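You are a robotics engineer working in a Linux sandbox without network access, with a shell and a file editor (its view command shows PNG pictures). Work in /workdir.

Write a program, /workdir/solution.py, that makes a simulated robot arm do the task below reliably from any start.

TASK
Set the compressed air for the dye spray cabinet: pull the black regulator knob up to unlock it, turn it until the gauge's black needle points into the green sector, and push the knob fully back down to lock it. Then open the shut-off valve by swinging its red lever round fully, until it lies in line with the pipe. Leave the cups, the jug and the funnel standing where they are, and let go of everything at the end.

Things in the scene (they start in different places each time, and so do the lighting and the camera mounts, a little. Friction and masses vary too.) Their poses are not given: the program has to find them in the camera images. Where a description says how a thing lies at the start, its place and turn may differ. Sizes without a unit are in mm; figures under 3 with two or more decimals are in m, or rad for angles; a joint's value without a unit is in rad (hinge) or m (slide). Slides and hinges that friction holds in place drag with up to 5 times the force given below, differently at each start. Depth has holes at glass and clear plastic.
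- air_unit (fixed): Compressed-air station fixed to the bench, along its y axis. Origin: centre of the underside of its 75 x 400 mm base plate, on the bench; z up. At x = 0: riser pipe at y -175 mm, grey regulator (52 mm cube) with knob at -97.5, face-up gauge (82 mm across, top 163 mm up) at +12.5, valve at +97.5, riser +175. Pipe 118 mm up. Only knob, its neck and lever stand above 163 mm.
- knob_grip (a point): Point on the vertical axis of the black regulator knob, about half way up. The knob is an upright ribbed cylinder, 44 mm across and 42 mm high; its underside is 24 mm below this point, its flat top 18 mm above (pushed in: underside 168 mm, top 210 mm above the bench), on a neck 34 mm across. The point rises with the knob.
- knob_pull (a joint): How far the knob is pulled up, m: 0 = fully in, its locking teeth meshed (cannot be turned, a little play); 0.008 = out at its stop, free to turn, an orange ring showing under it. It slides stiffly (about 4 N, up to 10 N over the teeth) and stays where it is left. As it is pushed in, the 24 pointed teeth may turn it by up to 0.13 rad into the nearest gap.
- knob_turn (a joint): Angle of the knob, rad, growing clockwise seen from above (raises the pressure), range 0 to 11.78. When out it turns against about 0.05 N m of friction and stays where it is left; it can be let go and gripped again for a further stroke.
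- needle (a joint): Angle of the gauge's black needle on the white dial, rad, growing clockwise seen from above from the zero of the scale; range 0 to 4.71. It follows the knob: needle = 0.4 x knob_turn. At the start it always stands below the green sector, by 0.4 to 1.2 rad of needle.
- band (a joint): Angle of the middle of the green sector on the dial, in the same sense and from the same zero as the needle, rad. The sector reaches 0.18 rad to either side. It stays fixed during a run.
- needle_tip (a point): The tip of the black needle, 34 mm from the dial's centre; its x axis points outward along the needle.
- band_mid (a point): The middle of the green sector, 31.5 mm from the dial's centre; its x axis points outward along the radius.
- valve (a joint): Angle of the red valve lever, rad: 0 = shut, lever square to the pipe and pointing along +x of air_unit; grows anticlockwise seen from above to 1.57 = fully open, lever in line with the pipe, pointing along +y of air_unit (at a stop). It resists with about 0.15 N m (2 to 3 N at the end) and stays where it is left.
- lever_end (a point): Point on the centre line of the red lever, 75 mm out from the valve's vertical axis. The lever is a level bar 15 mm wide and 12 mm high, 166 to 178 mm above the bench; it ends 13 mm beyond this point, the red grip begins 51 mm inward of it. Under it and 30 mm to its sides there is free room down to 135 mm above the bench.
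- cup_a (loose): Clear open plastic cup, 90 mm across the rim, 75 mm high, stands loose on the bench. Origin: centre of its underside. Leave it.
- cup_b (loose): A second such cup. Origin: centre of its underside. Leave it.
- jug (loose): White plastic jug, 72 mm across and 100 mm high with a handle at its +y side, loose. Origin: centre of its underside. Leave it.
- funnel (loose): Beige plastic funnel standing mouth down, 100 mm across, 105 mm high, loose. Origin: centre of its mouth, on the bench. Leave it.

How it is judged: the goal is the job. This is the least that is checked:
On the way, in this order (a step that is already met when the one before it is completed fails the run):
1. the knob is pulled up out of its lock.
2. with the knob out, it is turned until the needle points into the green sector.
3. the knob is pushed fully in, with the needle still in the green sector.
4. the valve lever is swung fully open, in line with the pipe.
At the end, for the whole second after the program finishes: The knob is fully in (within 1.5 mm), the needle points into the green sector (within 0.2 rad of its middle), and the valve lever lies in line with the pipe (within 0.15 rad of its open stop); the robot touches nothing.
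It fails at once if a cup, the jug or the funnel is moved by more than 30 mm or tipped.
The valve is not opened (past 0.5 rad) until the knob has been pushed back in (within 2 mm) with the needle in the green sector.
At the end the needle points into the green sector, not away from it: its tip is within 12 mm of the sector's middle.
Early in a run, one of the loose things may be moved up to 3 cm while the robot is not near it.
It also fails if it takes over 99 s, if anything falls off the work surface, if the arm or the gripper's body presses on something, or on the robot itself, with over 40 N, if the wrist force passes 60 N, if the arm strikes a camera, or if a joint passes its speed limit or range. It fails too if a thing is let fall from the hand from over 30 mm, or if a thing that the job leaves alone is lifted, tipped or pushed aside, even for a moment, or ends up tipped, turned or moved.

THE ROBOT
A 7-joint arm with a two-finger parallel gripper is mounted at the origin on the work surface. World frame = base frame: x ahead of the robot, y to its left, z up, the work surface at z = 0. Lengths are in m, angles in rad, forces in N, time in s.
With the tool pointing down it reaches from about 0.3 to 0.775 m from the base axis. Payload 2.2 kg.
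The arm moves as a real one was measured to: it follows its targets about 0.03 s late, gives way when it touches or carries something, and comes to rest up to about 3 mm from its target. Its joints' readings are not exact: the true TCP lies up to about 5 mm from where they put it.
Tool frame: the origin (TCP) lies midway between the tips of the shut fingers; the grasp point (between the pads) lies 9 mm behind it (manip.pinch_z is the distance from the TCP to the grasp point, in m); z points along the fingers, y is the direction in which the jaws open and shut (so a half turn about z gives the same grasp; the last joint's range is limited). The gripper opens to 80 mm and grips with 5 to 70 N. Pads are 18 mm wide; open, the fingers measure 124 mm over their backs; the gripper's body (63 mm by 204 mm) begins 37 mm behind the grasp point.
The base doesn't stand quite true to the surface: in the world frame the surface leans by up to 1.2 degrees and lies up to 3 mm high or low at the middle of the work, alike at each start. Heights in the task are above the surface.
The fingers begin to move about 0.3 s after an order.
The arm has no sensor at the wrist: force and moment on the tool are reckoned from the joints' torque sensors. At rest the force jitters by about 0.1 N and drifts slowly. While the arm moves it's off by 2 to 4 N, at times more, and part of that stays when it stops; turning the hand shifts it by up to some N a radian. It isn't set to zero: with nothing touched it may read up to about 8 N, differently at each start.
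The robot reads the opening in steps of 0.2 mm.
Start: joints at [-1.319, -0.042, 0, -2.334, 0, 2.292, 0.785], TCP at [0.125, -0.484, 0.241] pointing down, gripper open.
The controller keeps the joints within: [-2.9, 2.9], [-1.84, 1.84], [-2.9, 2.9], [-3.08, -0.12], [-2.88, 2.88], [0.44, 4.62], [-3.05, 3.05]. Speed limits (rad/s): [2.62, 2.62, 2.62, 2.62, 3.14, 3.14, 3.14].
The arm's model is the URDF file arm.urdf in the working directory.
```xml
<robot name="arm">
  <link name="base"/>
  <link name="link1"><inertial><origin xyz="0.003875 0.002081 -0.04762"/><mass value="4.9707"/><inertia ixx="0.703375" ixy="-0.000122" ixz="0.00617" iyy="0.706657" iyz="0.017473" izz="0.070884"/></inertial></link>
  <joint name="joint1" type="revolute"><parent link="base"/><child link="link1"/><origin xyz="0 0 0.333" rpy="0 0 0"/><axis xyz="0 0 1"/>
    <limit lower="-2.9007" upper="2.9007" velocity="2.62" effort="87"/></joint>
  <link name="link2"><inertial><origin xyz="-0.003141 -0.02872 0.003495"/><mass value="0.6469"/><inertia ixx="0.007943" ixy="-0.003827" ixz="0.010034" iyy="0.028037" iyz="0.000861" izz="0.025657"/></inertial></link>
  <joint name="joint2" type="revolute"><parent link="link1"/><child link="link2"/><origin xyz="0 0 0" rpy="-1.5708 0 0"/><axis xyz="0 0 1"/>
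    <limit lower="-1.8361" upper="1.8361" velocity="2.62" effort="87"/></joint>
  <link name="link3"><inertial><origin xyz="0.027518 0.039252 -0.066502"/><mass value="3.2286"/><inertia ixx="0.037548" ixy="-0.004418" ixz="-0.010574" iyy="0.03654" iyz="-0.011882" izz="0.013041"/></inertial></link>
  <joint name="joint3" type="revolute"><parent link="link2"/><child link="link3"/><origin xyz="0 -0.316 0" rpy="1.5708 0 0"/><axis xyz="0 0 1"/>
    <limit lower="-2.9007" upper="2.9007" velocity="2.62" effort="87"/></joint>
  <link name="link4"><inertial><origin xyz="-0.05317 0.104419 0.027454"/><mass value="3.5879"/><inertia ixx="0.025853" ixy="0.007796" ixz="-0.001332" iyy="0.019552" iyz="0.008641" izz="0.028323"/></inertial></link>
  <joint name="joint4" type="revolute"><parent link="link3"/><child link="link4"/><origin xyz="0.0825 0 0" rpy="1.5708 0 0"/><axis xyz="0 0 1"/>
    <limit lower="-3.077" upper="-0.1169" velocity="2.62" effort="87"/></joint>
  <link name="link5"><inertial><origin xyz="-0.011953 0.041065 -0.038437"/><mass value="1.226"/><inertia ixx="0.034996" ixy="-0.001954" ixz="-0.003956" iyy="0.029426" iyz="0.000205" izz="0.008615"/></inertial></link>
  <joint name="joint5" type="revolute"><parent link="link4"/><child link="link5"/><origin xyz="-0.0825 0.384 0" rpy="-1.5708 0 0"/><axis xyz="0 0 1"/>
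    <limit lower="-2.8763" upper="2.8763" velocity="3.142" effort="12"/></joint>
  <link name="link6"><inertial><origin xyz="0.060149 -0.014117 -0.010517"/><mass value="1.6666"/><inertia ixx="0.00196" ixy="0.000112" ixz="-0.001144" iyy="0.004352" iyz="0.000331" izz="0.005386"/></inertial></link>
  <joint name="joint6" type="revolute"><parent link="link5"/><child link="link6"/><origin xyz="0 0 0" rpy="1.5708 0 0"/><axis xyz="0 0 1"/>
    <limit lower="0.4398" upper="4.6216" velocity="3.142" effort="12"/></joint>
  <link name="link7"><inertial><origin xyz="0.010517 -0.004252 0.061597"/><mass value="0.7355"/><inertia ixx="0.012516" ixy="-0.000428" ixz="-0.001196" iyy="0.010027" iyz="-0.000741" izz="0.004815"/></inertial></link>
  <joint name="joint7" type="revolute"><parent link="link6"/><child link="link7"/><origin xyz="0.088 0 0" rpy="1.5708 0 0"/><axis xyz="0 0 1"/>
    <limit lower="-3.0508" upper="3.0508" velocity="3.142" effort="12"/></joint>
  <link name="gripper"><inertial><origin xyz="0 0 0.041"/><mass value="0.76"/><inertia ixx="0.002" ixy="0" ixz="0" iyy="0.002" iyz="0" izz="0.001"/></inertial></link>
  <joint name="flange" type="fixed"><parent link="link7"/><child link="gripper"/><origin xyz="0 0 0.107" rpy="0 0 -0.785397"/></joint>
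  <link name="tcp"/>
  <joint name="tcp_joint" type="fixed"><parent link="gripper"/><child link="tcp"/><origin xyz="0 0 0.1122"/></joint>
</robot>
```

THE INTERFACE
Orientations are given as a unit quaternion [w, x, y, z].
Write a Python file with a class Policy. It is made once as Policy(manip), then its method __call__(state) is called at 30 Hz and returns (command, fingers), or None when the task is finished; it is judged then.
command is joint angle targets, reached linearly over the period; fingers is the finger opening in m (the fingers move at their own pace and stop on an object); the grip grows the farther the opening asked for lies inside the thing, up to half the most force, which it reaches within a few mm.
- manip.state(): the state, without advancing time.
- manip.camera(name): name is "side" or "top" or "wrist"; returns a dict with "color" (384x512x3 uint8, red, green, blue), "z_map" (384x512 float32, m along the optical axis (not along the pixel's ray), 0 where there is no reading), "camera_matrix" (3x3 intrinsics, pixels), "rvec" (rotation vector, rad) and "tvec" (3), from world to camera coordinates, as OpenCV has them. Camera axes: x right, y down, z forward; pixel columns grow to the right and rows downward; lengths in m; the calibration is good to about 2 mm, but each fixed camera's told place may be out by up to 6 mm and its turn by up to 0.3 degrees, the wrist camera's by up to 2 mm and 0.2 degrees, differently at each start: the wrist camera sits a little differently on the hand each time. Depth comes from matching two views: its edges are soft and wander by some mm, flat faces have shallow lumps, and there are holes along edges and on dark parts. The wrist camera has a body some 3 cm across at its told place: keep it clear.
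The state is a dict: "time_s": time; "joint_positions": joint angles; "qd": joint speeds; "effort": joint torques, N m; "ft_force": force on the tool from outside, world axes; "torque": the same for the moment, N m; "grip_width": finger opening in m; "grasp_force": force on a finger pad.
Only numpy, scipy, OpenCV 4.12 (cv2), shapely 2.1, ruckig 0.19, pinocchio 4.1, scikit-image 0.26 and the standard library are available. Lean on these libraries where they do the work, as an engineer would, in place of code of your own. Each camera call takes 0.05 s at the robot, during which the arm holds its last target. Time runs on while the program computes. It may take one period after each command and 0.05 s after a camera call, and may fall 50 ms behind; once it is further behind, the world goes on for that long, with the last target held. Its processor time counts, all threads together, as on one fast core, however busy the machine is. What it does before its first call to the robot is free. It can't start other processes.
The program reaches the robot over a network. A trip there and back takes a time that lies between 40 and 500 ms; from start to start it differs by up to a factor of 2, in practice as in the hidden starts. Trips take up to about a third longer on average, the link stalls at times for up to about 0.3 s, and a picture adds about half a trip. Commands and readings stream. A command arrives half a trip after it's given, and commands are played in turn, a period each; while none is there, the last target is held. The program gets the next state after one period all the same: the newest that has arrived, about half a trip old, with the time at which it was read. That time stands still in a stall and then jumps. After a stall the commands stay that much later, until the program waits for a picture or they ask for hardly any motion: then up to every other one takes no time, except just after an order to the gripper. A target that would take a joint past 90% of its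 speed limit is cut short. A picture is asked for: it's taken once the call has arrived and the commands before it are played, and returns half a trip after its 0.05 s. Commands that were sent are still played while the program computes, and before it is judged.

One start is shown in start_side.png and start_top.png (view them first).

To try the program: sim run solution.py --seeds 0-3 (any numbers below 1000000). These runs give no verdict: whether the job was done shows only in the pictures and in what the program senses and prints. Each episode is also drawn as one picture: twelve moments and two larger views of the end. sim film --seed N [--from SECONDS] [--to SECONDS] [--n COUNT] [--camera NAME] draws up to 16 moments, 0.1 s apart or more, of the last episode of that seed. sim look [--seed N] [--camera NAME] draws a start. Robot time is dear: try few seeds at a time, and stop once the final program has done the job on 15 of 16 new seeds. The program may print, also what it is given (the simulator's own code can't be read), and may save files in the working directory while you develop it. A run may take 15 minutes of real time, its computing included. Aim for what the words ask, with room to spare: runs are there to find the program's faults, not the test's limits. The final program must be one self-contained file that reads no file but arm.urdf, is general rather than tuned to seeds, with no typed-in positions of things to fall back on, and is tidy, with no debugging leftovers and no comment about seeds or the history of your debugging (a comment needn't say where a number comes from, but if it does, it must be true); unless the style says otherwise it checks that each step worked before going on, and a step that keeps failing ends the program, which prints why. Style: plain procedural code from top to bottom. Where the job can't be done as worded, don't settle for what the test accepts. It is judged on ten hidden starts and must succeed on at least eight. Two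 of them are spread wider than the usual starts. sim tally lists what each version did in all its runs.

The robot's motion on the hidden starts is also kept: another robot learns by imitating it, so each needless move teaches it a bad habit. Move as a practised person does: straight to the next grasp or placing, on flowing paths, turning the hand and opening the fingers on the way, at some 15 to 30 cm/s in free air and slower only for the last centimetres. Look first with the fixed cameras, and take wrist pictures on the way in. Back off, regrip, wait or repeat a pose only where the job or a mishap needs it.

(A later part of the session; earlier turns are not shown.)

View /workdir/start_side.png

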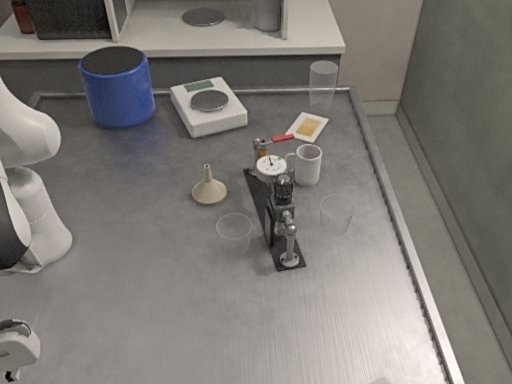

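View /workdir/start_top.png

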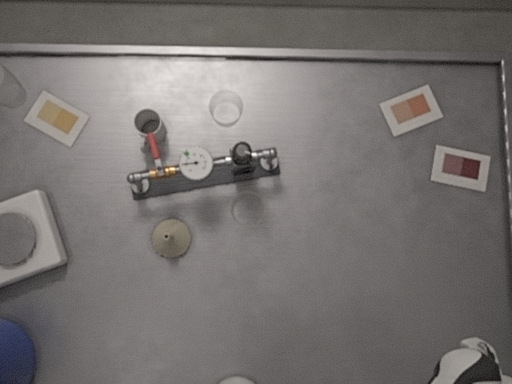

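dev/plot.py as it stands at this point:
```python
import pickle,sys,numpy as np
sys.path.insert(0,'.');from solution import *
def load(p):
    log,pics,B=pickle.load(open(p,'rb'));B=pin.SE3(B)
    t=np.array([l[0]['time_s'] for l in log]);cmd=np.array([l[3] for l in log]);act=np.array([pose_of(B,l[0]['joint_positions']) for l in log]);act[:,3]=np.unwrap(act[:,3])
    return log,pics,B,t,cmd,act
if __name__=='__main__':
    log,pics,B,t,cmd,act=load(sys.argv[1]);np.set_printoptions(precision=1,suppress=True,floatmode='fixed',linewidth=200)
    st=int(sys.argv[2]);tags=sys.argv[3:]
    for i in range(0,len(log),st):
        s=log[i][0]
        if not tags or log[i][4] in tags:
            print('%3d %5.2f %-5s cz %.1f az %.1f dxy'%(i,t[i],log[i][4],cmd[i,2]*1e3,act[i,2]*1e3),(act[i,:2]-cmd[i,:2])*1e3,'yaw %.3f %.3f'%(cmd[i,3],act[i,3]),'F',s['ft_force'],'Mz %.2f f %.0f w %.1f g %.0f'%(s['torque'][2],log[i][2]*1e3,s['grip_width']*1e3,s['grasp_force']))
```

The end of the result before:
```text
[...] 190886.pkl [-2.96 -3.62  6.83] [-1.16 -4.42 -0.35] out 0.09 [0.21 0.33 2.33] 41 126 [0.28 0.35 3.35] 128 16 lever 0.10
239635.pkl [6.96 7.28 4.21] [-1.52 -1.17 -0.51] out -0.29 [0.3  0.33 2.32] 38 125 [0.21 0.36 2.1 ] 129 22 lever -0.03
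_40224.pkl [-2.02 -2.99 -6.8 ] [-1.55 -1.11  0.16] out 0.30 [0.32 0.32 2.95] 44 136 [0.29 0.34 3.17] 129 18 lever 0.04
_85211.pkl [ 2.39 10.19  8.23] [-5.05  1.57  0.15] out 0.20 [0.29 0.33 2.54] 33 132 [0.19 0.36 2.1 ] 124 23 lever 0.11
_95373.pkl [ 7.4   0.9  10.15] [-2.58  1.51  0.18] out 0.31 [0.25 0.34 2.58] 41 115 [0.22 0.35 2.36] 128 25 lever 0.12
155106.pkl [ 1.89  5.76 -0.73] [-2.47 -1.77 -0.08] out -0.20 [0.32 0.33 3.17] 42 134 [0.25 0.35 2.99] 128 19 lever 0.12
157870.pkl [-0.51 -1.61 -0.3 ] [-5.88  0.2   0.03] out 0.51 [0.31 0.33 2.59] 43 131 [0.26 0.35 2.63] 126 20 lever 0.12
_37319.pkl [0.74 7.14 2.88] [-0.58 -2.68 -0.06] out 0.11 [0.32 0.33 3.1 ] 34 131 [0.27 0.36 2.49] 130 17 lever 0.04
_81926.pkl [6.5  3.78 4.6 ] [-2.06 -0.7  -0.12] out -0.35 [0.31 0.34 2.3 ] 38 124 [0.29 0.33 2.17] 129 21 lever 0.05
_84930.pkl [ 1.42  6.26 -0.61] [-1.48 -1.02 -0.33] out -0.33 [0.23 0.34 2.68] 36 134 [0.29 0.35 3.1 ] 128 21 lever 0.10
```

```bash
cd /workdir; mv dev/logs/* dev/old; cat solution.py - > dev/fault.py <<'E'

_n={'p':0,'s':0}
_slide,_swing=slide_knob,swing_lever
def slide_knob(robot,stop,direction,rest):
    if direction<0 and not _n['p']:
        _n['p']=1; return False
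    return (yield from _slide(robot,stop,direction,rest))
_lg=let_go
def let_go(robot,opening,slack_pose=None):
    if _n['p']==1: _n['p']=2; slack_pose=None
    yield from _lg(robot,opening,slack_pose)
def swing_lever(robot,unit,angle):
    global LEVER_OVERSWING
    LEVER_OVERSWING=0.07 if _n['s'] else -0.6; _n['s']=1
    yield from _swing(robot,unit,angle)
E
sim run dev/fault.py --seeds 7; cat solution.py
```

```text
seed 7: ran (25.17 s)
  peaks (forces smoothed over 0.04 s; joint_speed as a share of its limit): {'wrist_N': 38.48, 'joint_speed': 0.47}
  printed:
    The needle stands 0.881 rad below the middle of the green sector.
    Regulator: the knob does not go back in; the needle is 0.026 rad off and the knob 8.0 mm out.
    Regulator: the needle is 0.031 rad off and the knob 0.0 mm out.
    Valve: the lever is 0.614 rad short of the pipe's line.
    Valve: the lever is 0.027 rad short of the pipe's line.
    Done.
seed 7 drawn, picture: /workdir/pics/film_21_7.png
1 run
"""Set the air regulator (pull, turn, push), then open the shut-off valve.

All places are in the bench frame: z along the bench's normal, z = 0 on the bench.
A hand pose is [x, y, z, yaw, pitch, roll] of the TCP there; with the three angles
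at zero the fingers point straight down and the tool's x lies along the frame's x.
The job is run(); it and every move are generators that yield one command a period.
"""
from types import SimpleNamespace

import cv2
import numpy as np
import pinocchio as pin
import ruckig
from scipy import interpolate, ndimage
from scipy.spatial.transform import Rotation

cv2.setNumThreads(1)

DT = 1 / 30
TRIES = 3

# The air unit (m, rad).
GAUGE_TOP, GAUGE_RADIUS = 0.163, 0.041
SCALE_RADIUS, NEEDLE_HEIGHT = 0.0235, 0.001  # the ring of marks on the dial; the needle above the dial
KNOB_TOP, KNOB_GRIP, KNOB_RADIUS, CAP_RADIUS = 0.210, 0.192, 0.022, 0.0137
KNOB_TRAVEL, TOOTH, NEEDLE_PER_KNOB = 0.008, 2 * np.pi / 24, 0.4
KNOB_TO_GAUGE, GAUGE_TO_VALVE = 0.110, 0.085
LEVER_MID, LEVER_WIDTH, LEVER_OPEN = 0.172, 0.015, np.pi / 2

# What counts as done: needle off the sector's middle (rad), knob out (m), lever short of open (rad).
NEEDLE_OK, KNOB_IN_OK, LEVER_OK = 0.12, 0.001, 0.08

# The hand.
KNOB_OPENING, LEVER_OPENING = 0.066, 0.042
TURN_WEIGHT = 0.17  # m of path that count as much as a radian of hand turn
WRIST_LIMIT, LONGEST_TURN = 2.9, 3.3  # rad: the last joint's range used; the knob turn to leave room for
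LEVER_HOLD, LEVER_OVERSWING = 0.064, 0.07  # m out from the valve's axis; rad past the open stop
ARM_GIVE = 0.017  # m that a target may run past a stop of the knob
FORCE_LIMIT = 36.0  # N at which a stroke is broken off

# Face-on images: m a pixel; pixels searched to each side.
PIXEL, SEARCH = 0.0004, 15

MODEL = pin.buildModelFromUrdf("arm.urdf")
DATA = MODEL.createData()
TCP = MODEL.getFrameId("tcp")
MOVED_JOINTS = [0, 1, 3, 4, 5, 6]
DOWN = np.diag([1.0, -1.0, -1.0])


class Failure(Exception):
    """A step that cannot be completed; the text says why."""


# ---------------------------------------------------------------- geometry

def wrap(angle):
    return (angle + np.pi) % (2 * np.pi) - np.pi


def heading(angle):
    return np.array([np.cos(angle), np.sin(angle), 0.0])


def bearing(vector):
    return np.arctan2(vector[1], vector[0])


def hand_pose(point, yaw, up=0.0):
    return np.array([point[0], point[1], point[2] + up, yaw, 0.0, 0.0])


def with_height(pose, z):
    return np.r_[pose[:2], z, pose[3:]]


def forward(q):
    pin.framesForwardKinematics(MODEL, DATA, q)
    return DATA.oMf[TCP].copy()


def pose_of(bench, q):
    tool = bench.actInv(forward(q))
    return np.r_[tool.translation, Rotation.from_matrix(tool.rotation @ DOWN).as_euler("ZYX")]


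def joints_for(bench, pose, q):
    """Joint angles near q that put the hand at pose, with the elbow kept upright."""
    goal = bench * pin.SE3(Rotation.from_euler("ZYX", pose[3:]).as_matrix() @ DOWN, pose[:3])
    q = q.copy()
    for _ in range(20):
        tool = forward(q)
        error = np.r_[goal.translation - tool.translation, pin.log3(goal.rotation @ tool.rotation.T)]
        if np.abs(error).max() < 1e-6:
            if np.all(q > MODEL.lowerPositionLimit + 0.02) and np.all(q < MODEL.upperPositionLimit - 0.02):
                return q
            break
        jacobian = pin.computeFrameJacobian(MODEL, DATA, q, TCP, pin.LOCAL_WORLD_ALIGNED)
        q[MOVED_JOINTS] += np.linalg.solve(jacobian[:, MOVED_JOINTS], error)
    raise Failure(f"the arm cannot reach the pose {np.round(pose[:4], 3)}")


def yaw_range(point):
    """The hand yaws that the last joint allows above a point."""
    middle = bearing(point) + np.pi / 4
    return middle - WRIST_LIMIT, middle + WRIST_LIMIT


# ---------------------------------------------------------------- seeing

def make_view(picture, bench):
    """A picture with its camera pose and each pixel's point (NaN in holes), in the bench frame."""
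    rotation = cv2.Rodrigues(np.asarray(picture["rvec"], float))[0]
    to_camera = pin.SE3(rotation, np.ravel(picture["tvec"]).astype(float)) * bench
    matrix = np.asarray(picture["camera_matrix"])
    z = np.where(picture["z_map"] > 0, picture["z_map"], np.nan)
    rows, columns = np.ogrid[:z.shape[0], :z.shape[1]]
    local = np.dstack([(columns - matrix[0, 2]) / matrix[0, 0] * z, (rows - matrix[1, 2]) / matrix[1, 1] * z, z])
    points = (local.reshape(-1, 3) - to_camera.translation) @ to_camera.rotation
    return SimpleNamespace(color=picture["color"], matrix=matrix, to_camera=to_camera,
                           points=points.reshape(local.shape))


def colors_at(view, points):
    """The picture's colours at a 2-D array of points."""
    pixels = (points @ view.to_camera.rotation.T + view.to_camera.translation) @ view.matrix.T
    pixels = (pixels[..., :2] / pixels[..., 2:]).astype(np.float32)
    return cv2.remap(view.color, pixels, None, cv2.INTER_LINEAR, borderMode=cv2.BORDER_REPLICATE).astype(np.float32)


def distances(points, centre):
    return np.hypot(points[..., 0] - centre[0], points[..., 1] - centre[1])


def find_bench(picture):
    """The bench frame, from a plane fitted to the low points within the arm's reach."""
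    points = make_view(picture, pin.SE3.Identity()).points[::4, ::4].reshape(-1, 3)
    reach = distances(points, (0, 0))
    points = points[(reach > 0.25) & (reach < 0.8) & (points[:, 0] > 0.1) & (np.abs(points[:, 2]) < 0.04)]
    design = np.c_[points[:, :2], np.ones(len(points))]
    on_plane = np.ones(len(points), bool)
    for tolerance in (0.012, 0.008, 0.006, 0.006):
        plane = np.linalg.lstsq(design[on_plane], points[on_plane, 2], rcond=None)[0]
        on_plane = np.abs(design @ plane - points[:, 2]) < tolerance
    return pin.SE3(pin.exp3(np.array([plane[1], -plane[0], 0.0])), np.array([0.0, 0.0, plane[2]]))


def make_unit(gauge, knob):
    """The air unit's pose and its valve's axis, from the centres of its gauge's and knob's tops."""
    along = bearing(gauge - knob)
    valve = gauge + GAUGE_TO_VALVE * heading(along) + [0, 0, LEVER_MID - GAUGE_TOP]
    return SimpleNamespace(gauge=gauge, knob=knob, valve=valve, yaw=wrap(along - np.pi / 2))


def find_unit(view):
    """The air unit in a fixed camera's view: a disc of the gauge's size and height, the knob beside it."""
    height = view.points[..., 2]
    level = (np.abs(height - GAUGE_TOP) < 0.013).astype(np.uint8)
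    level = cv2.morphologyEx(level, cv2.MORPH_CLOSE, np.ones((3, 3), np.uint8))
    level = cv2.morphologyEx(level, cv2.MORPH_OPEN, cv2.getStructuringElement(cv2.MORPH_ELLIPSE, (11, 11)))
    labels, count = ndimage.label(level)
    knob_high = view.points[np.abs(height - KNOB_TOP) < 0.012]
    best, unit = 0.02, None
    for label in range(1, count + 1):
        disc = view.points[(labels == label) & np.isfinite(height)]
        if len(disc) < 100:
            continue
        gauge = disc.mean(axis=0)
        top = knob_high[np.abs(distances(knob_high, gauge) - KNOB_TO_GAUGE) < 0.035]
        if len(top) < 25:
            continue
        knob = np.median(top, axis=0)
        half_axes = 2 * np.sqrt(np.linalg.eigvalsh(np.cov(disc[:, :2].T)))
        misfit = max(np.abs(half_axes - GAUGE_RADIUS).max(), abs(distances(knob, gauge) - KNOB_TO_GAUGE))
        if misfit < best:
            best, unit = misfit, make_unit(gauge, knob)
    return unit


def find_top(view, guess, radius):
    """The rough centre and the height of a round flat top near guess, from depth; None if there is none."""
    points = view.points[::2, ::2].reshape(-1, 3)
    points = points[(distances(points, guess) < radius + 0.025) & (np.abs(points[:, 2] - guess[2]) < 0.032)]
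    if len(points) < 100:
        return None
    top = points[np.abs(points[:, 2] - np.percentile(points[:, 2], 80)) < 0.002]
    centre = top.mean(axis=0)
    middle = top[distances(top, centre) < 0.7 * radius]
    return np.r_[centre[:2], np.median(middle[:, 2])] if len(middle) >= 30 else None


def face_on(view, centre, radius):
    """The log brightness of the level square round centre as seen from straight above, and its x and y."""
    half = int((radius + SEARCH * PIXEL) / PIXEL)
    y, x = np.mgrid[-half:half + 1, -half:half + 1] * PIXEL
    return np.log(colors_at(view, centre + np.dstack([x, y, 0 * x])).mean(axis=2) + 10), x, y


def best_match(image, pattern):
    """The offset at which a pattern drawn about the middle of a face-on image fits that image best."""
    inner = pattern[SEARCH:-SEARCH, SEARCH:-SEARCH]
    score = cv2.matchTemplate(image.astype(np.float32), inner.astype(np.float32), cv2.TM_CCORR)
    row, column = ndimage.center_of_mass(np.maximum(score - score.max() + 0.12 * np.ptp(score), 0))
    return np.array([column - SEARCH, row - SEARCH, 0]) * PIXEL


def centre_on_cap(view, knob):
    """The centre of the knob's top, from the rim of its paler cap."""
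    shade, x, y = face_on(view, knob, CAP_RADIUS + 0.002)
    slope = np.dstack(np.gradient(ndimage.gaussian_filter(shade, 1.2))[::-1])
    slope /= np.linalg.norm(slope, axis=2, keepdims=True) + 0.01
    r = np.hypot(x, y) + 1e-9
    ring = np.exp(-0.5 * ((r - CAP_RADIUS) / PIXEL) ** 2)
    return knob + best_match(slope, -np.dstack([x, y]) * (ring / r)[..., None])


def centre_on_scale(view, gauge):
    """The centre of the dial, from its ring of scale marks."""
    shade, x, y = face_on(view, gauge, SCALE_RADIUS + 0.005)
    marks = np.sqrt(ndimage.grey_closing(shade, size=(7, 7)) - shade)
    across = (np.hypot(x, y) - SCALE_RADIUS) / 0.0012
    return gauge + best_match(marks, np.exp(-0.5 * across ** 2))


def read_gauge(view, gauge):
    """How far the needle has to go clockwise to the middle of the green sector; None if unreadable."""
    angles = np.radians(np.arange(0, 360, 0.5))
    spokes = np.c_[np.cos(angles), np.sin(angles), 0 * angles]

    def polar(inner, outer, up):
        return colors_at(view, gauge + [0, 0, up] + np.arange(inner, outer, 0.0005)[:, None, None] * spokes)

    rim = polar(0.029, 0.0345, 0.0).mean(axis=0)
    green = (rim[:, 1] - (rim[:, 0] + rim[:, 2]) / 2) / np.median(rim)
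    green -= np.median(green)
    sector = angles[green > 0.5 * green.max()]
    if green.max() < 0.04 or np.ptp(wrap(sector - sector[0])) > 0.6:
        return None
    sector = sector[0] + wrap(sector - sector[0])
    band = (sector.min() + sector.max()) / 2

    shade = np.log(polar(0.008, 0.033, NEEDLE_HEIGHT)[..., 1] + 10)
    thin_dark = ndimage.grey_closing(shade, size=(1, 41), mode="wrap") - shade
    line = ndimage.gaussian_filter1d(np.sqrt(thin_dark).mean(axis=0), 2, mode="wrap")
    needle = angles[line.argmax()]
    if line.max() < 1.2 * line[np.abs(wrap(angles - needle)) > 0.15].max():
        return None
    return wrap(needle - band)


def find_lever(view, unit):
    """The lever's angle from shut, from the top face of its red grip; None if it is not seen."""
    red, green, blue = np.moveaxis(view.color.astype(np.float32), 2, 0)
    points = view.points[red > 1.25 * np.maximum(green, blue) + 5]
    points = points[(np.abs(distances(points, unit.valve) - 0.06) < 0.03) & (np.abs(points[:, 2] - unit.valve[2]) < 0.015)]
    if len(points) < 100:
        return None
    top = points[points[:, 2] > np.percentile(points[:, 2], 70) - 0.002]
    return wrap(bearing(top.mean(axis=0) - unit.valve) - unit.yaw)


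def survey(view, unit):
    """The unit measured afresh in a wrist view, with needle error, knob height over the dial and lever angle."""
    gauge, knob = find_top(view, unit.gauge, GAUGE_RADIUS), find_top(view, unit.knob, KNOB_RADIUS)
    if gauge is None or knob is None:
        return None
    gauge, knob = centre_on_scale(view, gauge), centre_on_cap(view, knob)
    if abs(distances(knob, gauge) - KNOB_TO_GAUGE) > 0.004:
        return None
    unit = make_unit(gauge, knob)
    unit.knob_rise = knob[2] - gauge[2]
    unit.needle_error = read_gauge(view, gauge)
    unit.lever = find_lever(view, unit)
    return None if unit.needle_error is None else unit


# ---------------------------------------------------------------- moving

def curve(*corners):
    """A smooth path from the first pose to the last, drawn towards those between (Bezier)."""
    return interpolate.BPoly(np.array(corners)[:, None, :], [0, 1])(np.linspace(0, 1, 200))


def measured(robot):
    return pose_of(robot.bench, robot.state["joint_positions"])


def force_since(robot, rest):
    return np.linalg.norm(robot.state["ft_force"] - rest["ft_force"])


def follow(robot, path, speed, acceleration=0.7, fingers=None, lead=np.inf, until=None):
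    """Run along a path from rest to rest.

    The fingers are ordered lead seconds before its end. Once until() holds, the hand brakes short of the end.
    """
    steps = np.diff(path, axis=0) * [1, 1, 1, TURN_WEIGHT, TURN_WEIGHT, TURN_WEIGHT]
    length = np.r_[0, np.cumsum(np.linalg.norm(steps, axis=1) + 1e-9)]
    pose_at = interpolate.make_interp_spline(length, path, k=1)
    timer, goal, now = ruckig.Ruckig(1, DT), ruckig.InputParameter(1), ruckig.OutputParameter(1)
    goal.target_position = [length[-1]]
    goal.max_velocity, goal.max_acceleration, goal.max_jerk = [speed], [acceleration], [8 * acceleration]
    moving = True
    while moving:
        if until is not None and until():
            goal.control_interface = ruckig.ControlInterface.Velocity
        moving = timer.update(goal, now) == ruckig.Result.Working
        now.pass_to_input(goal)
        if fingers is not None and now.trajectory.duration - now.time <= lead:
            robot.fingers = fingers
        robot.pose = pose_at(np.clip(now.new_position[0], 0, length[-1]))
        robot.q = joints_for(robot.bench, robot.pose, robot.q)
        yield


def wait_for(done, timeout):
    """Hold still until done(); returns whether that came in time."""
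    for _ in range(int(timeout / DT)):
        if done():
            return True
        yield
    return done()


def take_hold(robot, pose, width):
    """Come down over a part and shut the fingers on it; returns whether it is held."""
    def held():
        return robot.state["grasp_force"] > 15 and abs(robot.state["grip_width"] - width) < 0.006

    above = with_height(pose, 0.25 * pose[2] + 0.75 * robot.pose[2])
    yield from follow(robot, curve(robot.pose, above, pose), 0.24, 0.55, fingers=width - 0.012, lead=0.4)
    return (yield from wait_for(held, 2.5))


def let_go(robot, opening, slack_pose=None):
    """Open the fingers; meanwhile ease the target back to slack_pose, so that the arm does not spring."""
    width = robot.state["grip_width"]
    robot.fingers = opening
    if slack_pose is not None:
        yield from follow(robot, curve(robot.pose, slack_pose), 0.08, 0.8)
    if not (yield from wait_for(lambda: robot.state["grip_width"] > min(width + 0.001, opening - 0.002), 2.5)):
        raise Failure("the fingers do not open")


def wrist_look(robot, measure, what):
    """Measure something in a wrist picture; if that fails, again from a slightly different pose."""
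    for attempt in range(TRIES):
        if attempt:
            yield from follow(robot, curve(robot.pose, robot.pose + [0, 0, 0.02, -0.15, 0, 0]), 0.2)
        result = measure(make_view(robot.manip.camera("wrist"), robot.bench))
        if result is not None:
            return result
    raise Failure(f"the wrist camera cannot make out {what}")


# ---------------------------------------------------------------- the job

def locate_unit(robot):
    """Find the bench and, roughly, the air unit with the fixed cameras."""
    for name in ("top", "side", "top"):
        picture = robot.manip.camera(name)
        robot.bench = find_bench(picture)
        unit = find_unit(make_view(picture, robot.bench))
        if unit is not None:
            return unit
    raise Failure("the fixed cameras do not show the air unit")


def go_over_knob(robot, unit):
    """Sweep to above the knob, the hand wound back for the turn and both knob and gauge in its view."""
    low, high = yaw_range(unit.knob)
    yaw = np.clip(unit.yaw + 2.5, low + LONGEST_TURN, high)
    look = hand_pose((unit.gauge + unit.knob) / 2 - 0.036 * heading(yaw - 1.0), yaw, up=0.11)
    rise = with_height(0.7 * robot.pose + 0.3 * look, look[2])
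    yield from follow(robot, curve(robot.pose, rise, look), 0.36, fingers=KNOB_OPENING, lead=1.2)


def go_over_gauge(robot, unit):
    """Rise off the knob to where, half way to the lever, the wrist camera sees knob, gauge and lever."""
    place = unit.gauge + 0.015 * heading(unit.yaw) - 0.02 * heading(unit.yaw + np.pi / 2)
    look = hand_pose(place, unit.yaw, up=0.118)
    yield from follow(robot, curve(robot.pose, with_height(robot.pose, look[2]), look), 0.28)


def slide_knob(robot, stop, direction, rest):
    """Pull (direction 1) or push (-1) the held knob to the stop at that hand height; returns whether it got there.

    The arm gives way under the knob's drag, so the target runs on past the stop until the hand has all but
    arrived; the commands then still under way press the knob home.
    """
    def arrived():
        return direction * (stop - measured(robot)[2]) < 0.0012

    beyond = with_height(robot.pose, stop + direction * ARM_GIVE)
    yield from follow(robot, curve(robot.pose, beyond), 0.025, 0.4,
                      until=lambda: arrived() or force_since(robot, rest) > FORCE_LIMIT)
    return (yield from wait_for(arrived, 0.8))


def work_knob(robot, unit, out):
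    """Grip the knob, pull it out, turn it, push it in and let go; returns what went wrong, or None.

    out is how far it is out already. It is turned by a whole number of teeth, so that they mesh again.
    """
    turn = TOOTH * round(unit.needle_error / NEEDLE_PER_KNOB / TOOTH)
    low, high = yaw_range(unit.knob)
    yaw = np.clip(robot.pose[3], low + max(turn, 0), high + min(turn, 0))
    grip = hand_pose(unit.knob, yaw, up=KNOB_GRIP - KNOB_TOP - robot.manip.pinch_z)
    rest = robot.state
    if not (yield from take_hold(robot, grip, 2 * KNOB_RADIUS)):
        yield from let_go(robot, KNOB_OPENING)
        return "the fingers did not get hold of the knob"

    trouble = None
    locked = measured(robot)[2] - out
    if turn:
        if (yield from slide_knob(robot, locked + KNOB_TRAVEL, 1, rest)):
            turned = hand_pose([grip[0], grip[1], locked], yaw - turn, up=KNOB_TRAVEL + 0.002)
            yield from follow(robot, curve(robot.pose, turned), 0.25)
        else:
            trouble = "the knob does not come up out of its lock"
        locked = max(locked, measured(robot)[2] - KNOB_TRAVEL)  # the pads may have slid up the knob
    if not (yield from slide_knob(robot, locked, -1, rest)):
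        trouble = trouble or "the knob does not go back in"
    yield from let_go(robot, KNOB_OPENING, np.r_[measured(robot)[:2], locked - 0.001, robot.pose[3:]])
    return trouble


def swing_lever(robot, unit, angle):
    """Grip the lever, swing it from that angle against its open stop, let go and rise."""
    def on_lever(at):
        return hand_pose(unit.valve + LEVER_HOLD * heading(unit.yaw + at), unit.yaw + at, up=-robot.manip.pinch_z)

    robot.fingers = LEVER_OPENING
    rest = robot.state
    if (yield from take_hold(robot, on_lever(angle), LEVER_WIDTH)):
        arc = np.array([on_lever(at) for at in np.linspace(angle, LEVER_OPEN + LEVER_OVERSWING, 200)])
        yield from follow(robot, arc, 0.22, 0.45, until=lambda: force_since(robot, rest) > FORCE_LIMIT)
    yield from let_go(robot, LEVER_OPENING)
    yield from follow(robot, curve(robot.pose, with_height(robot.pose, robot.pose[2] + 0.07)), 0.25)


def run(robot):
    unit = locate_unit(robot)
    robot.pose = pose_of(robot.bench, robot.q)
    yield from go_over_knob(robot, unit)
    unit = yield from wrist_look(robot, lambda view: survey(view, unit), "the gauge and the knob")
    print(f"The needle stands {unit.needle_error:.3f} rad below the middle of the green sector.")

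    locked_rise, out = unit.knob_rise, 0.0
    for _ in range(TRIES):
        trouble = yield from work_knob(robot, unit, out)
        yield from go_over_gauge(robot, unit)
        unit = yield from wrist_look(robot, lambda view: survey(view, unit), "the gauge and the knob")
        out = max(unit.knob_rise - locked_rise, 0.0)
        result = f"the needle is {unit.needle_error:.3f} rad off and the knob {1000 * out:.1f} mm out"
        if trouble:
            result = f"{trouble}; {result}"
        print(f"Regulator: {result}.")
        if abs(unit.needle_error) < NEEDLE_OK and out < KNOB_IN_OK:
            break
    else:
        raise Failure(f"the regulator cannot be set, so the valve stays shut: {result}")

    angle = unit.lever
    if angle is None:
        angle = yield from wrist_look(robot, lambda view: find_lever(view, unit), "the lever")
    for _ in range(TRIES):
        yield from swing_lever(robot, unit, angle)
        angle = yield from wrist_look(robot, lambda view: find_lever(view, unit), "the lever")
        print(f"Valve: the lever is {LEVER_OPEN - angle:.3f} rad short of the pipe's line.")
        if LEVER_OPEN - angle < LEVER_OK:
            break
    else:
        raise Failure("the valve lever does not swing fully open")
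    print("Done.")


class Policy:
    def __init__(self, manip):
        self.robot = SimpleNamespace(manip=manip, state=None, bench=None, pose=None, q=None, fingers=0.08)
        self.job = run(self.robot)

    def __call__(self, state):
        robot = self.robot
        robot.state = state
        if robot.q is None:
            robot.q = np.array(state["joint_positions"], float)
        try:
            next(self.job)
        except StopIteration:
            return None
        except Failure as failure:
            print(f"Stopped: {failure}.")
            return None
        return robot.q, robot.fingers
```

```bash
cd /workdir; cat > dev/l.py <<'E'
import glob,sys;sys.path.insert(0,'dev');from plot import *
def pca(view,unit):
    red, green, blue = np.moveaxis(view.color.astype(np.float32), 2, 0)
    points = view.points[red > 1.25 * np.maximum(green, blue) + 5]
    points = points[(np.abs(distances(points, unit.valve) - 0.06) < 0.04) & (np.abs(points[:, 2] - unit.valve[2]) < 0.015)]
    top = points[points[:, 2] > np.percentile(points[:, 2], 70) - 0.002]
    ax=np.linalg.eigh(np.cov(top[:,:2].T))[1][:,1];ax*=np.sign(ax@(top.mean(0)-unit.valve)[:2])
    return wrap(bearing(ax)-unit.yaw),len(top)
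for p in sorted(glob.glob('dev/old/*')):
    log,pics,B,t,cmd,act=load(p);u=find_unit(make_view(pics[0][1],B))
    for n,c,st in pics[1:-1]:v=make_view(c,B);u=survey(v,u)
    w=make_view(pics[-1][1],B)
    print('start %.3f %.3f | end %.3f %.3f'%(u.lever,pca(v,u)[0],1.5708-find_lever(w,u),1.5708-pca(w,u)[0]),pca(v,u)[1],pca(w,u)[1])
E
python3 dev/l.py
```

```text
start 0.010 0.048 | end 0.038 -0.010 1945 2326
start 0.101 0.132 | end 0.040 -0.003 2018 2427
start 0.103 0.127 | end 0.027 -0.005 1958 2428
start 0.118 0.132 | end 0.031 0.002 2042 2394
start 0.116 0.141 | end 0.051 -0.003 2006 2349
start 0.098 0.133 | end 0.048 0.007 1962 2352
start -0.028 0.041 | end 0.008 0.007 1767 2353
start 0.038 0.071 | end -0.007 0.001 2055 2344
start 0.041 0.065 | end 0.026 0.014 2065 2316
start 0.047 0.076 | end 0.016 -0.006 2052 2402
start 0.103 0.135 | end 0.025 0.010 2047 2372
start 0.110 0.138 | end 0.034 0.008 1970 2422
start 0.116 0.143 | end 0.011 -0.002 1975 2358
```

```bash
cd /workdir; python3 - <<'E'
s=open('solution.py').read()
a=s.index('def find_lever');b=s.index('def survey')
s=s[:a]+'''def find_lever(view, unit):
    """The lever's angle from shut, from the long axis of its red grip's top face; None if it is not seen."""
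    red, green, blue = np.moveaxis(view.color.astype(np.float32), 2, 0)
    points = view.points[red > 1.25 * np.maximum(green, blue) + 5] - unit.valve
    points = points[(np.abs(distances(points, (0, 0)) - 0.06) < 0.04) & (np.abs(points[:, 2]) < 0.015)]
    if len(points) < 100:
        return None
    top = points[points[:, 2] > np.percentile(points[:, 2], 70) - 0.002, :2]
    axis = np.linalg.eigh(np.cov(top.T))[1][:, 1]
    outward = top.mean(axis=0)
    angle = bearing(axis * np.sign(axis @ outward))
    return wrap(angle - unit.yaw) if abs(wrap(angle - bearing(outward))) < 0.2 else None


'''+s[b:]
s=s.replace("LEVER_OVERSWING = 0.064, 0.07","LEVER_OVERSWING = 0.064, 0.06")
open('solution.py','w').write(s)
E
sim run solution.py --seeds 200-207
```

```text
seed 200: ran (18.06 s)
  peaks (forces smoothed over 0.04 s; joint_speed as a share of its limit): {'wrist_N': 25.55, 'joint_speed': 0.47}
  printed:
    The needle stands 0.873 rad below the middle of the green sector.
    Regulator: the needle is 0.083 rad off and the knob 0.0 mm out.
    Valve: the lever is -0.005 rad short of the pipe's line.
    Done.
seed 201: ran (18.17 s)
  peaks (forces smoothed over 0.04 s; joint_speed as a share of its limit): {'wrist_N': 34.8, 'joint_speed': 0.47}
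  printed:
    The needle stands 1.073 rad below the middle of the green sector.
    Regulator: the needle is 0.061 rad off and the knob 0.4 mm out.
    Valve: the lever is -0.008 rad short of the pipe's line.
    Done.
seed 202: ran (17.05 s)
  peaks (forces smoothed over 0.04 s; joint_speed as a share of its limit): {'wrist_N': 27.85, 'joint_speed': 0.54}
  printed:
    The needle stands 0.532 rad below the middle of the green sector.
    Regulator: the needle is 0.017 rad off and the knob 0.2 mm out.
    Valve: the lever is 0.007 rad short of the pipe's line.
    Done.
seed 203: ran (17.69 s)
  peaks (forces smoothed over 0.04 s; joint_speed as a share of its limit): {'wrist_N': 31.44, 'joint_speed': 0.49}
  printed:
    The needle stands 0.777 rad below the middle of the green sector.
    Regulator: the needle is 0.083 rad off and the knob 0.0 mm out.
    Valve: the lever is 0.006 rad short of the pipe's line.
    Done.
seed 204: ran (17.35 s)
  peaks (forces smoothed over 0.04 s; joint_speed as a share of its limit): {'wrist_N': 24.95, 'joint_speed': 0.47}
  printed:
    The needle stands 0.812 rad below the middle of the green sector.
    Regulator: the needle is -0.026 rad off and the knob 0.0 mm out.
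    Valve: the lever is 0.006 rad short of the pipe's line.
    Done.
seed 205: ran (17.37 s)
  peaks (forces smoothed over 0.04 s; joint_speed as a share of its limit): {'wrist_N': 26.9, 'joint_speed': 0.55}
  printed:
    The needle stands 0.611 rad below the middle of the green sector.
    Regulator: the needle is 0.009 rad off and the knob 0.3 mm out.
    Valve: the lever is 0.001 rad short of the pipe's line.
    Done.
seed 206: ran (17.42 s)
  peaks (forces smoothed over 0.04 s; joint_speed as a share of its limit): {'wrist_N': 23.7, 'joint_speed': 0.55}
  printed:
    The needle stands 0.419 rad below the middle of the green sector.
    Regulator: the needle is 0.009 rad off and the knob 0.0 mm out.
    Valve: the lever is -0.001 rad short of the pipe's line.
    Done.
seed 207: ran (17.14 s)
  peaks (forces smoothed over 0.04 s; joint_speed as a share of its limit): {'wrist_N': 22.84, 'joint_speed': 0.51}
  printed:
    The needle stands 0.659 rad below the middle of the green sector.
    Regulator: the needle is 0.039 rad off and the knob 0.0 mm out.
    Valve: the lever is 0.007 rad short of the pipe's line.
    Done.
seed 200 drawn, picture: /workdir/pics/film_29_200.png
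seed 201 drawn, picture: /workdir/pics/film_29_201.png
seed 202 drawn, picture: /workdir/pics/film_29_202.png
seed 203 drawn, picture: /workdir/pics/film_29_203.png
seed 204 drawn, picture: /workdir/pics/film_29_204.png
seed 205 drawn, picture: /workdir/pics/film_29_205.png
seed 206 drawn, picture: /workdir/pics/film_29_206.png
seed 207 drawn, picture: /workdir/pics/film_29_207.png
8 run
```

```bash
cd /workdir; sim run solution.py --seeds 208-215; sim film --seed 201 --from 3 --to 17.5 --n 16 --camera wrist
```

View /workdir/pics/film_29_203.png

```text
seed 208: ran (17.63 s)
  peaks (forces smoothed over 0.04 s; joint_speed as a share of its limit): {'wrist_N': 22.41, 'joint_speed': 0.47}
  printed:
    The needle stands 0.868 rad below the middle of the green sector.
    Regulator: the needle is 0.065 rad off and the knob 0.3 mm out.
    Valve: the lever is 0.003 rad short of the pipe's line.
    Done.
seed 209: ran (17.29 s)
  peaks (forces smoothed over 0.04 s; joint_speed as a share of its limit): {'wrist_N': 19.98, 'joint_speed': 0.52}
  printed:
    The needle stands 0.663 rad below the middle of the green sector.
    Regulator: the needle is 0.057 rad off and the knob 0.0 mm out.
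    Valve: the lever is 0.007 rad short of the pipe's line.
    Done.
seed 210: ran (17.32 s)
  peaks (forces smoothed over 0.04 s; joint_speed as a share of its limit): {'wrist_N': 20.28, 'joint_speed': 0.47}
  printed:
    The needle stands 0.829 rad below the middle of the green sector.
    Regulator: the needle is 0.017 rad off and the knob 0.0 mm out.
    Valve: the lever is 0.006 rad short of the pipe's line.
    Done.
seed 211: ran (17.42 s)
  peaks (forces smoothed over 0.04 s; joint_speed as a share of its limit): {'wrist_N': 23.98, 'joint_speed': 0.52}
  printed:
    The needle stands 0.663 rad below the middle of the green sector.
    Regulator: the needle is 0.057 rad off and the knob 0.1 mm out.
    Valve: the lever is -0.005 rad short of the pipe's line.
    Done.
seed 212: ran (17.49 s)
  peaks (forces smoothed over 0.04 s; joint_speed as a share of its limit): {'wrist_N': 25.11, 'joint_speed': 0.47}
  printed:
    The needle stands 0.694 rad below the middle of the green sector.
    Regulator: the needle is -0.044 rad off and the knob 0.0 mm out.
    Valve: the lever is 0.009 rad short of the pipe's line.
    Done.
seed 213: ran (17.48 s)
  peaks (forces smoothed over 0.04 s; joint_speed as a share of its limit): {'wrist_N': 26.41, 'joint_speed': 0.52}
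  printed:
    The needle stands 0.611 rad below the middle of the green sector.
    Regulator: the needle is -0.009 rad off and the knob 0.0 mm out.
    Valve: the lever is -0.001 rad short of the pipe's line.
    Done.
seed 214: ran (17.95 s)
  peaks (forces smoothed over 0.04 s; joint_speed as a share of its limit): {'wrist_N': 25.04, 'joint_speed': 0.51}
  printed:
    The needle stands 0.663 rad below the middle of the green sector.
    Regulator: the needle is 0.087 rad off and the knob 0.3 mm out.
    Valve: the lever is 0.006 rad short of the pipe's line.
    Done.
seed 215: ran (17.4 s)
  peaks (forces smoothed over 0.04 s; joint_speed as a share of its limit): {'wrist_N': 24.94, 'joint_speed': 0.47}
  printed:
    The needle stands 0.864 rad below the middle of the green sector.
    Regulator: the needle is 0.013 rad off and the knob 0.0 mm out.
    Valve: the lever is 0.012 rad short of the pipe's line.
    Done.
seed 208 drawn, picture: /workdir/pics/film_37_208.png
seed 209 drawn, picture: /workdir/pics/film_37_209.png
seed 210 drawn, picture: /workdir/pics/film_37_210.png
seed 211 drawn, picture: /workdir/pics/film_37_211.png
seed 212 drawn, picture: /workdir/pics/film_37_212.png
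seed 213 drawn, picture: /workdir/pics/film_37_213.png
seed 214 drawn, picture: /workdir/pics/film_37_214.png
seed 215 drawn, picture: /workdir/pics/film_37_215.png
8 run
picture: /workdir/pics/part_0_201.png
```

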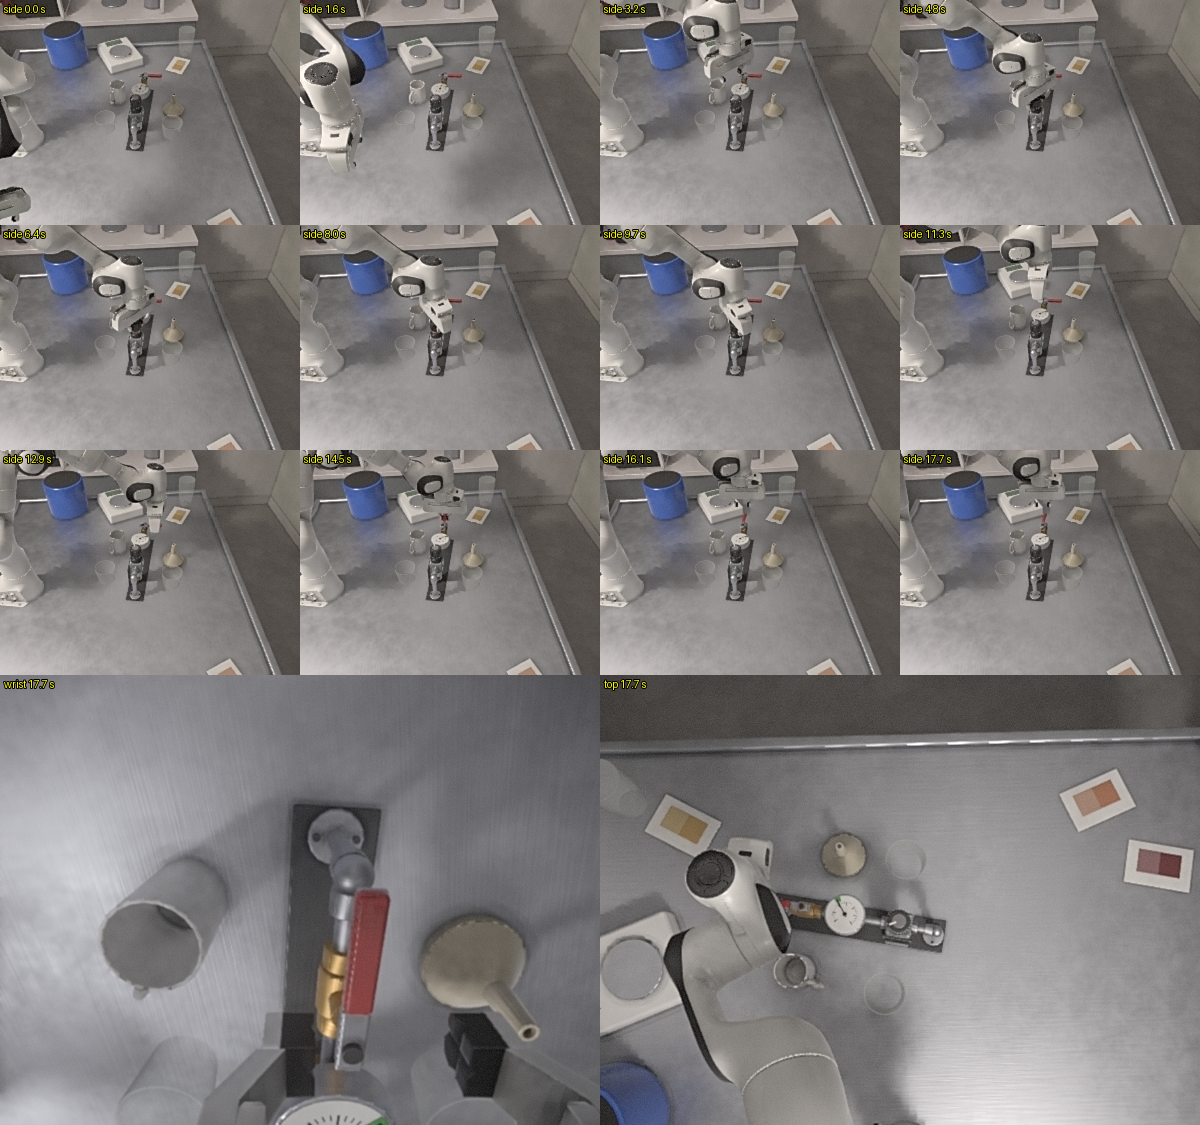

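```bash
cd /workdir; python3 -c "
import cv2,glob,numpy as np
t=[]
for s in range(200,216):
    i=cv2.imread(glob.glob(f'pics/film_*_{s}.png')[0]);c=cv2.resize(i[790:1030,720:1060],None,fx=1.45,fy=1.45,interpolation=cv2.INTER_CUBIC);cv2.putText(c,str(s),(4,20),0,.7,(0,255,255),2);t.append(c)
cv2.imwrite('m.png',np.vstack([np.hstack(t[i:i+4]) for i in range(0,16,4)]))"; sim tally
```

View /workdir/m.png

View /workdir/pics/part_0_201.png

```text
version 1, dev/probe0.py: 4 runs, on seeds 1-4; peak wrist force 0 N, highest fall 0 mm, largest shift of a thing to be left alone 0 mm
version 2, dev/probe1.py: 2 runs, on seeds 2-3; peak wrist force 1 N, highest fall 0 mm, largest shift of a thing to be left alone 0 mm
version 3, dev/trial.py: 2 runs, on seeds 2-3; peak wrist force 15 N, highest fall 0 mm, largest shift of a thing to be left alone 0 mm
version 4, dev/trial.py: 4 runs, on seeds 3-6; peak wrist force 27 N, highest fall 0 mm, largest shift of a thing to be left alone 0 mm
version 5, dev/trial.py: 8 runs, on seeds 100-107; peak wrist force 29 N, highest fall 0 mm, largest shift of a thing to be left alone 0 mm
version 6, dev/fault.py: 1 runs, on seeds 7; peak wrist force 38 N, highest fall 0 mm, largest shift of a thing to be left alone 0 mm
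version 7, solution.py as it stands: 16 runs, on seeds 200-215; peak wrist force 35 N, highest fall 0 mm, largest shift of a thing to be left alone 0 mm
```

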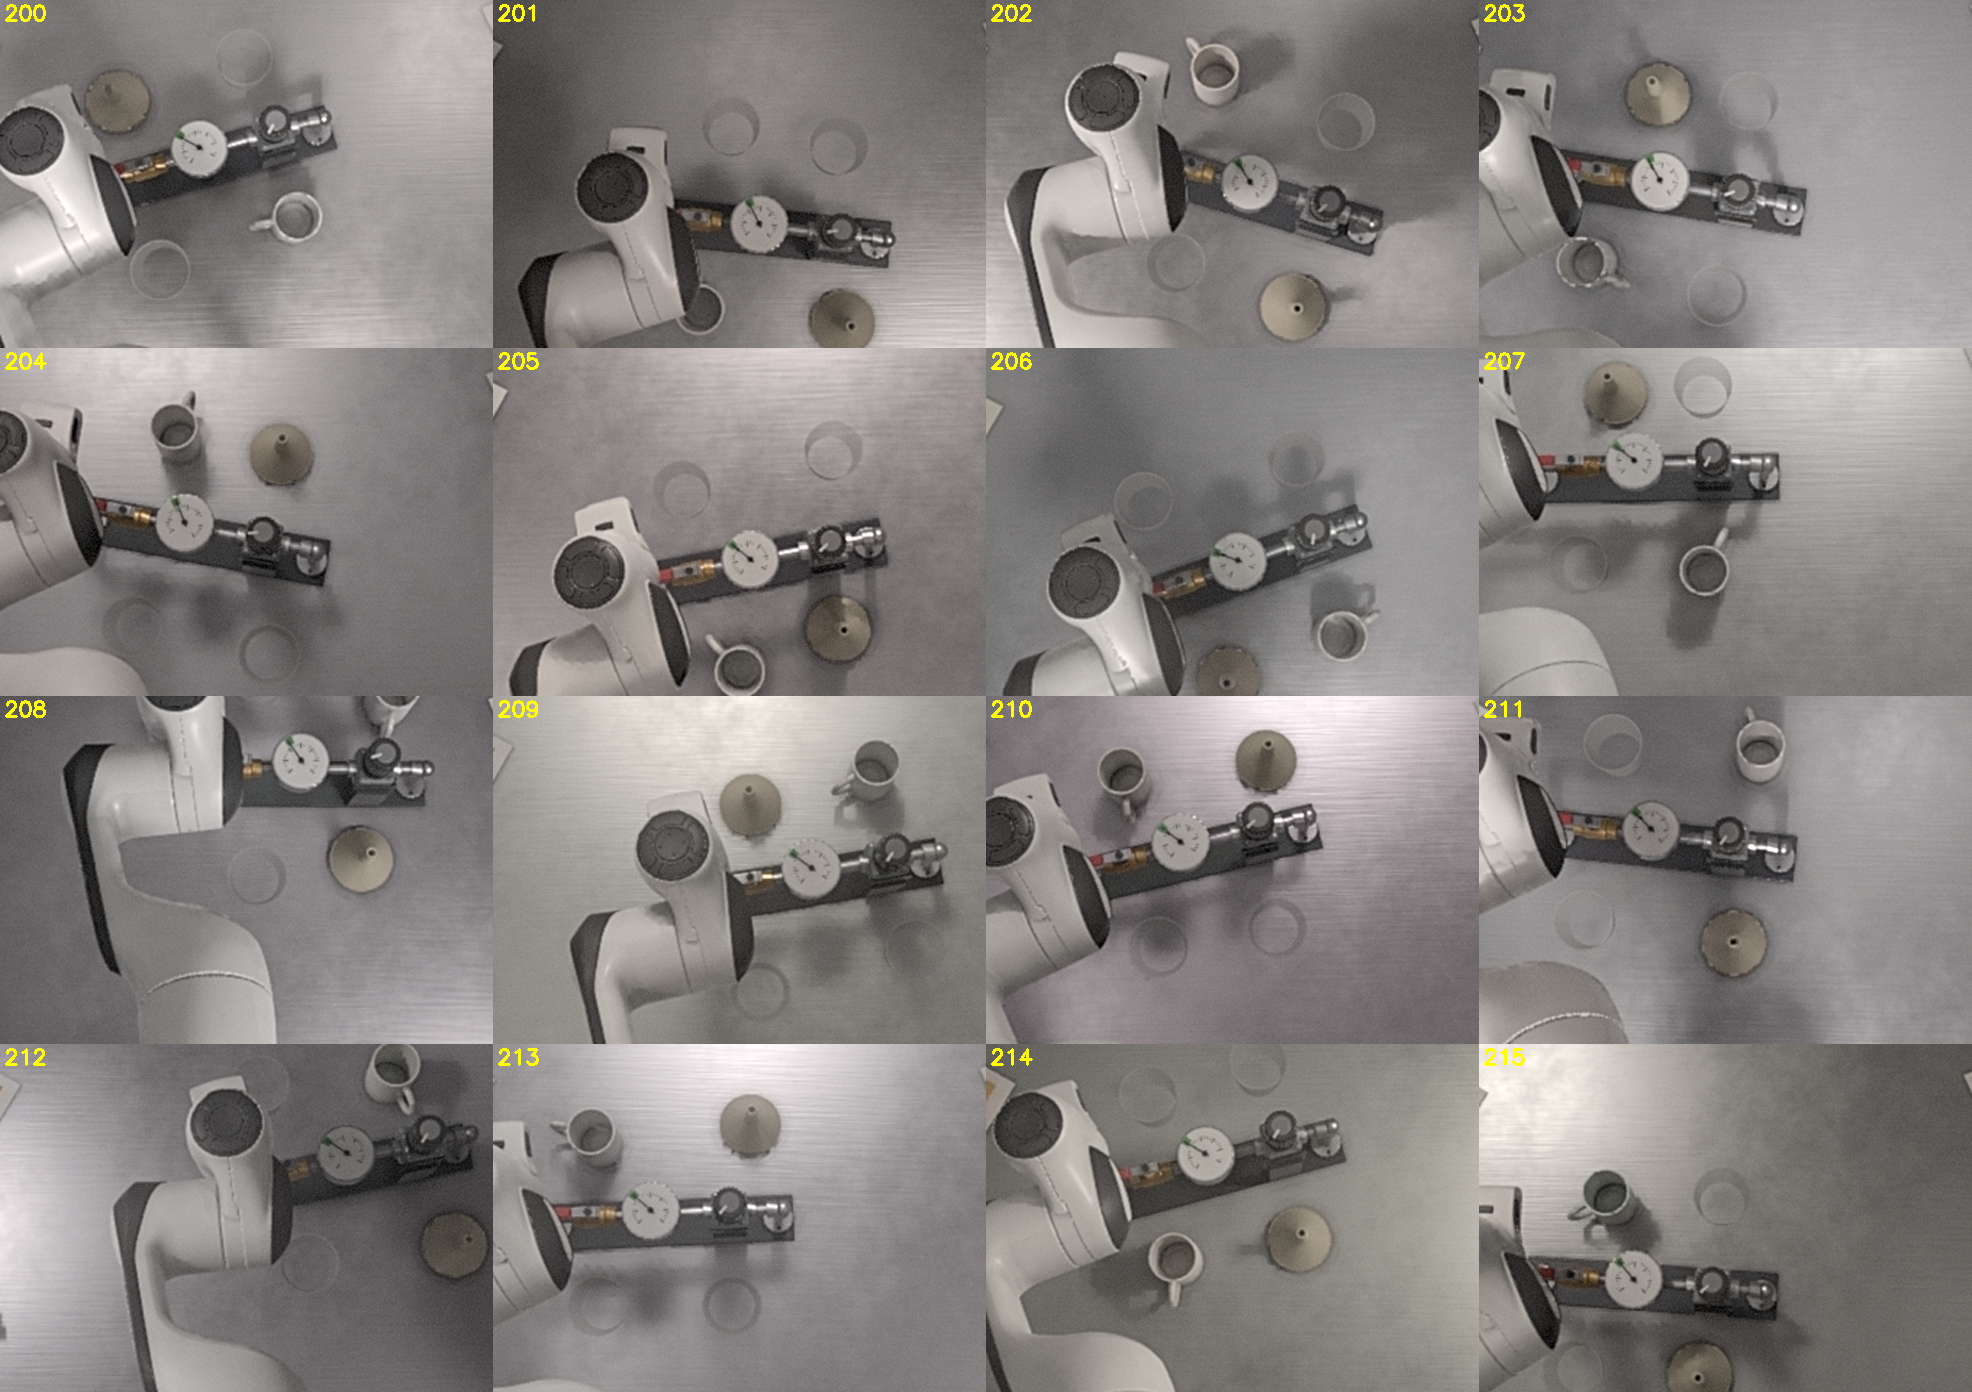

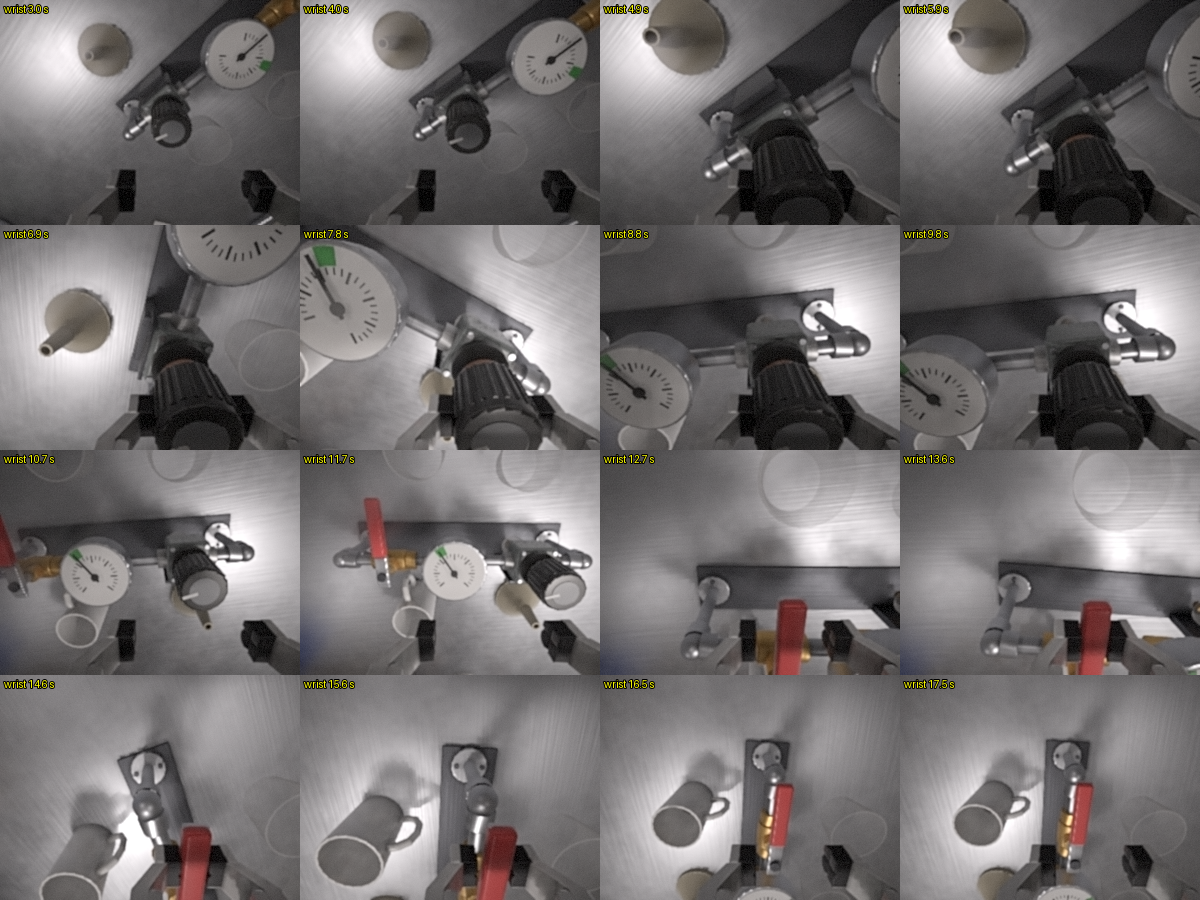

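```bash
cd /workdir; rm -rf dev m.png m0.png m1.png __pycache__; ls; sim tally | tail -1
```

```text
arm.urdf
pics
solution.py
start_side.png
start_top.png
version 7, solution.py as it stands: 16 runs, on seeds 200-215; peak wrist force 35 N, highest fall 0 mm, largest shift of a thing to be left alone 0 mm
```

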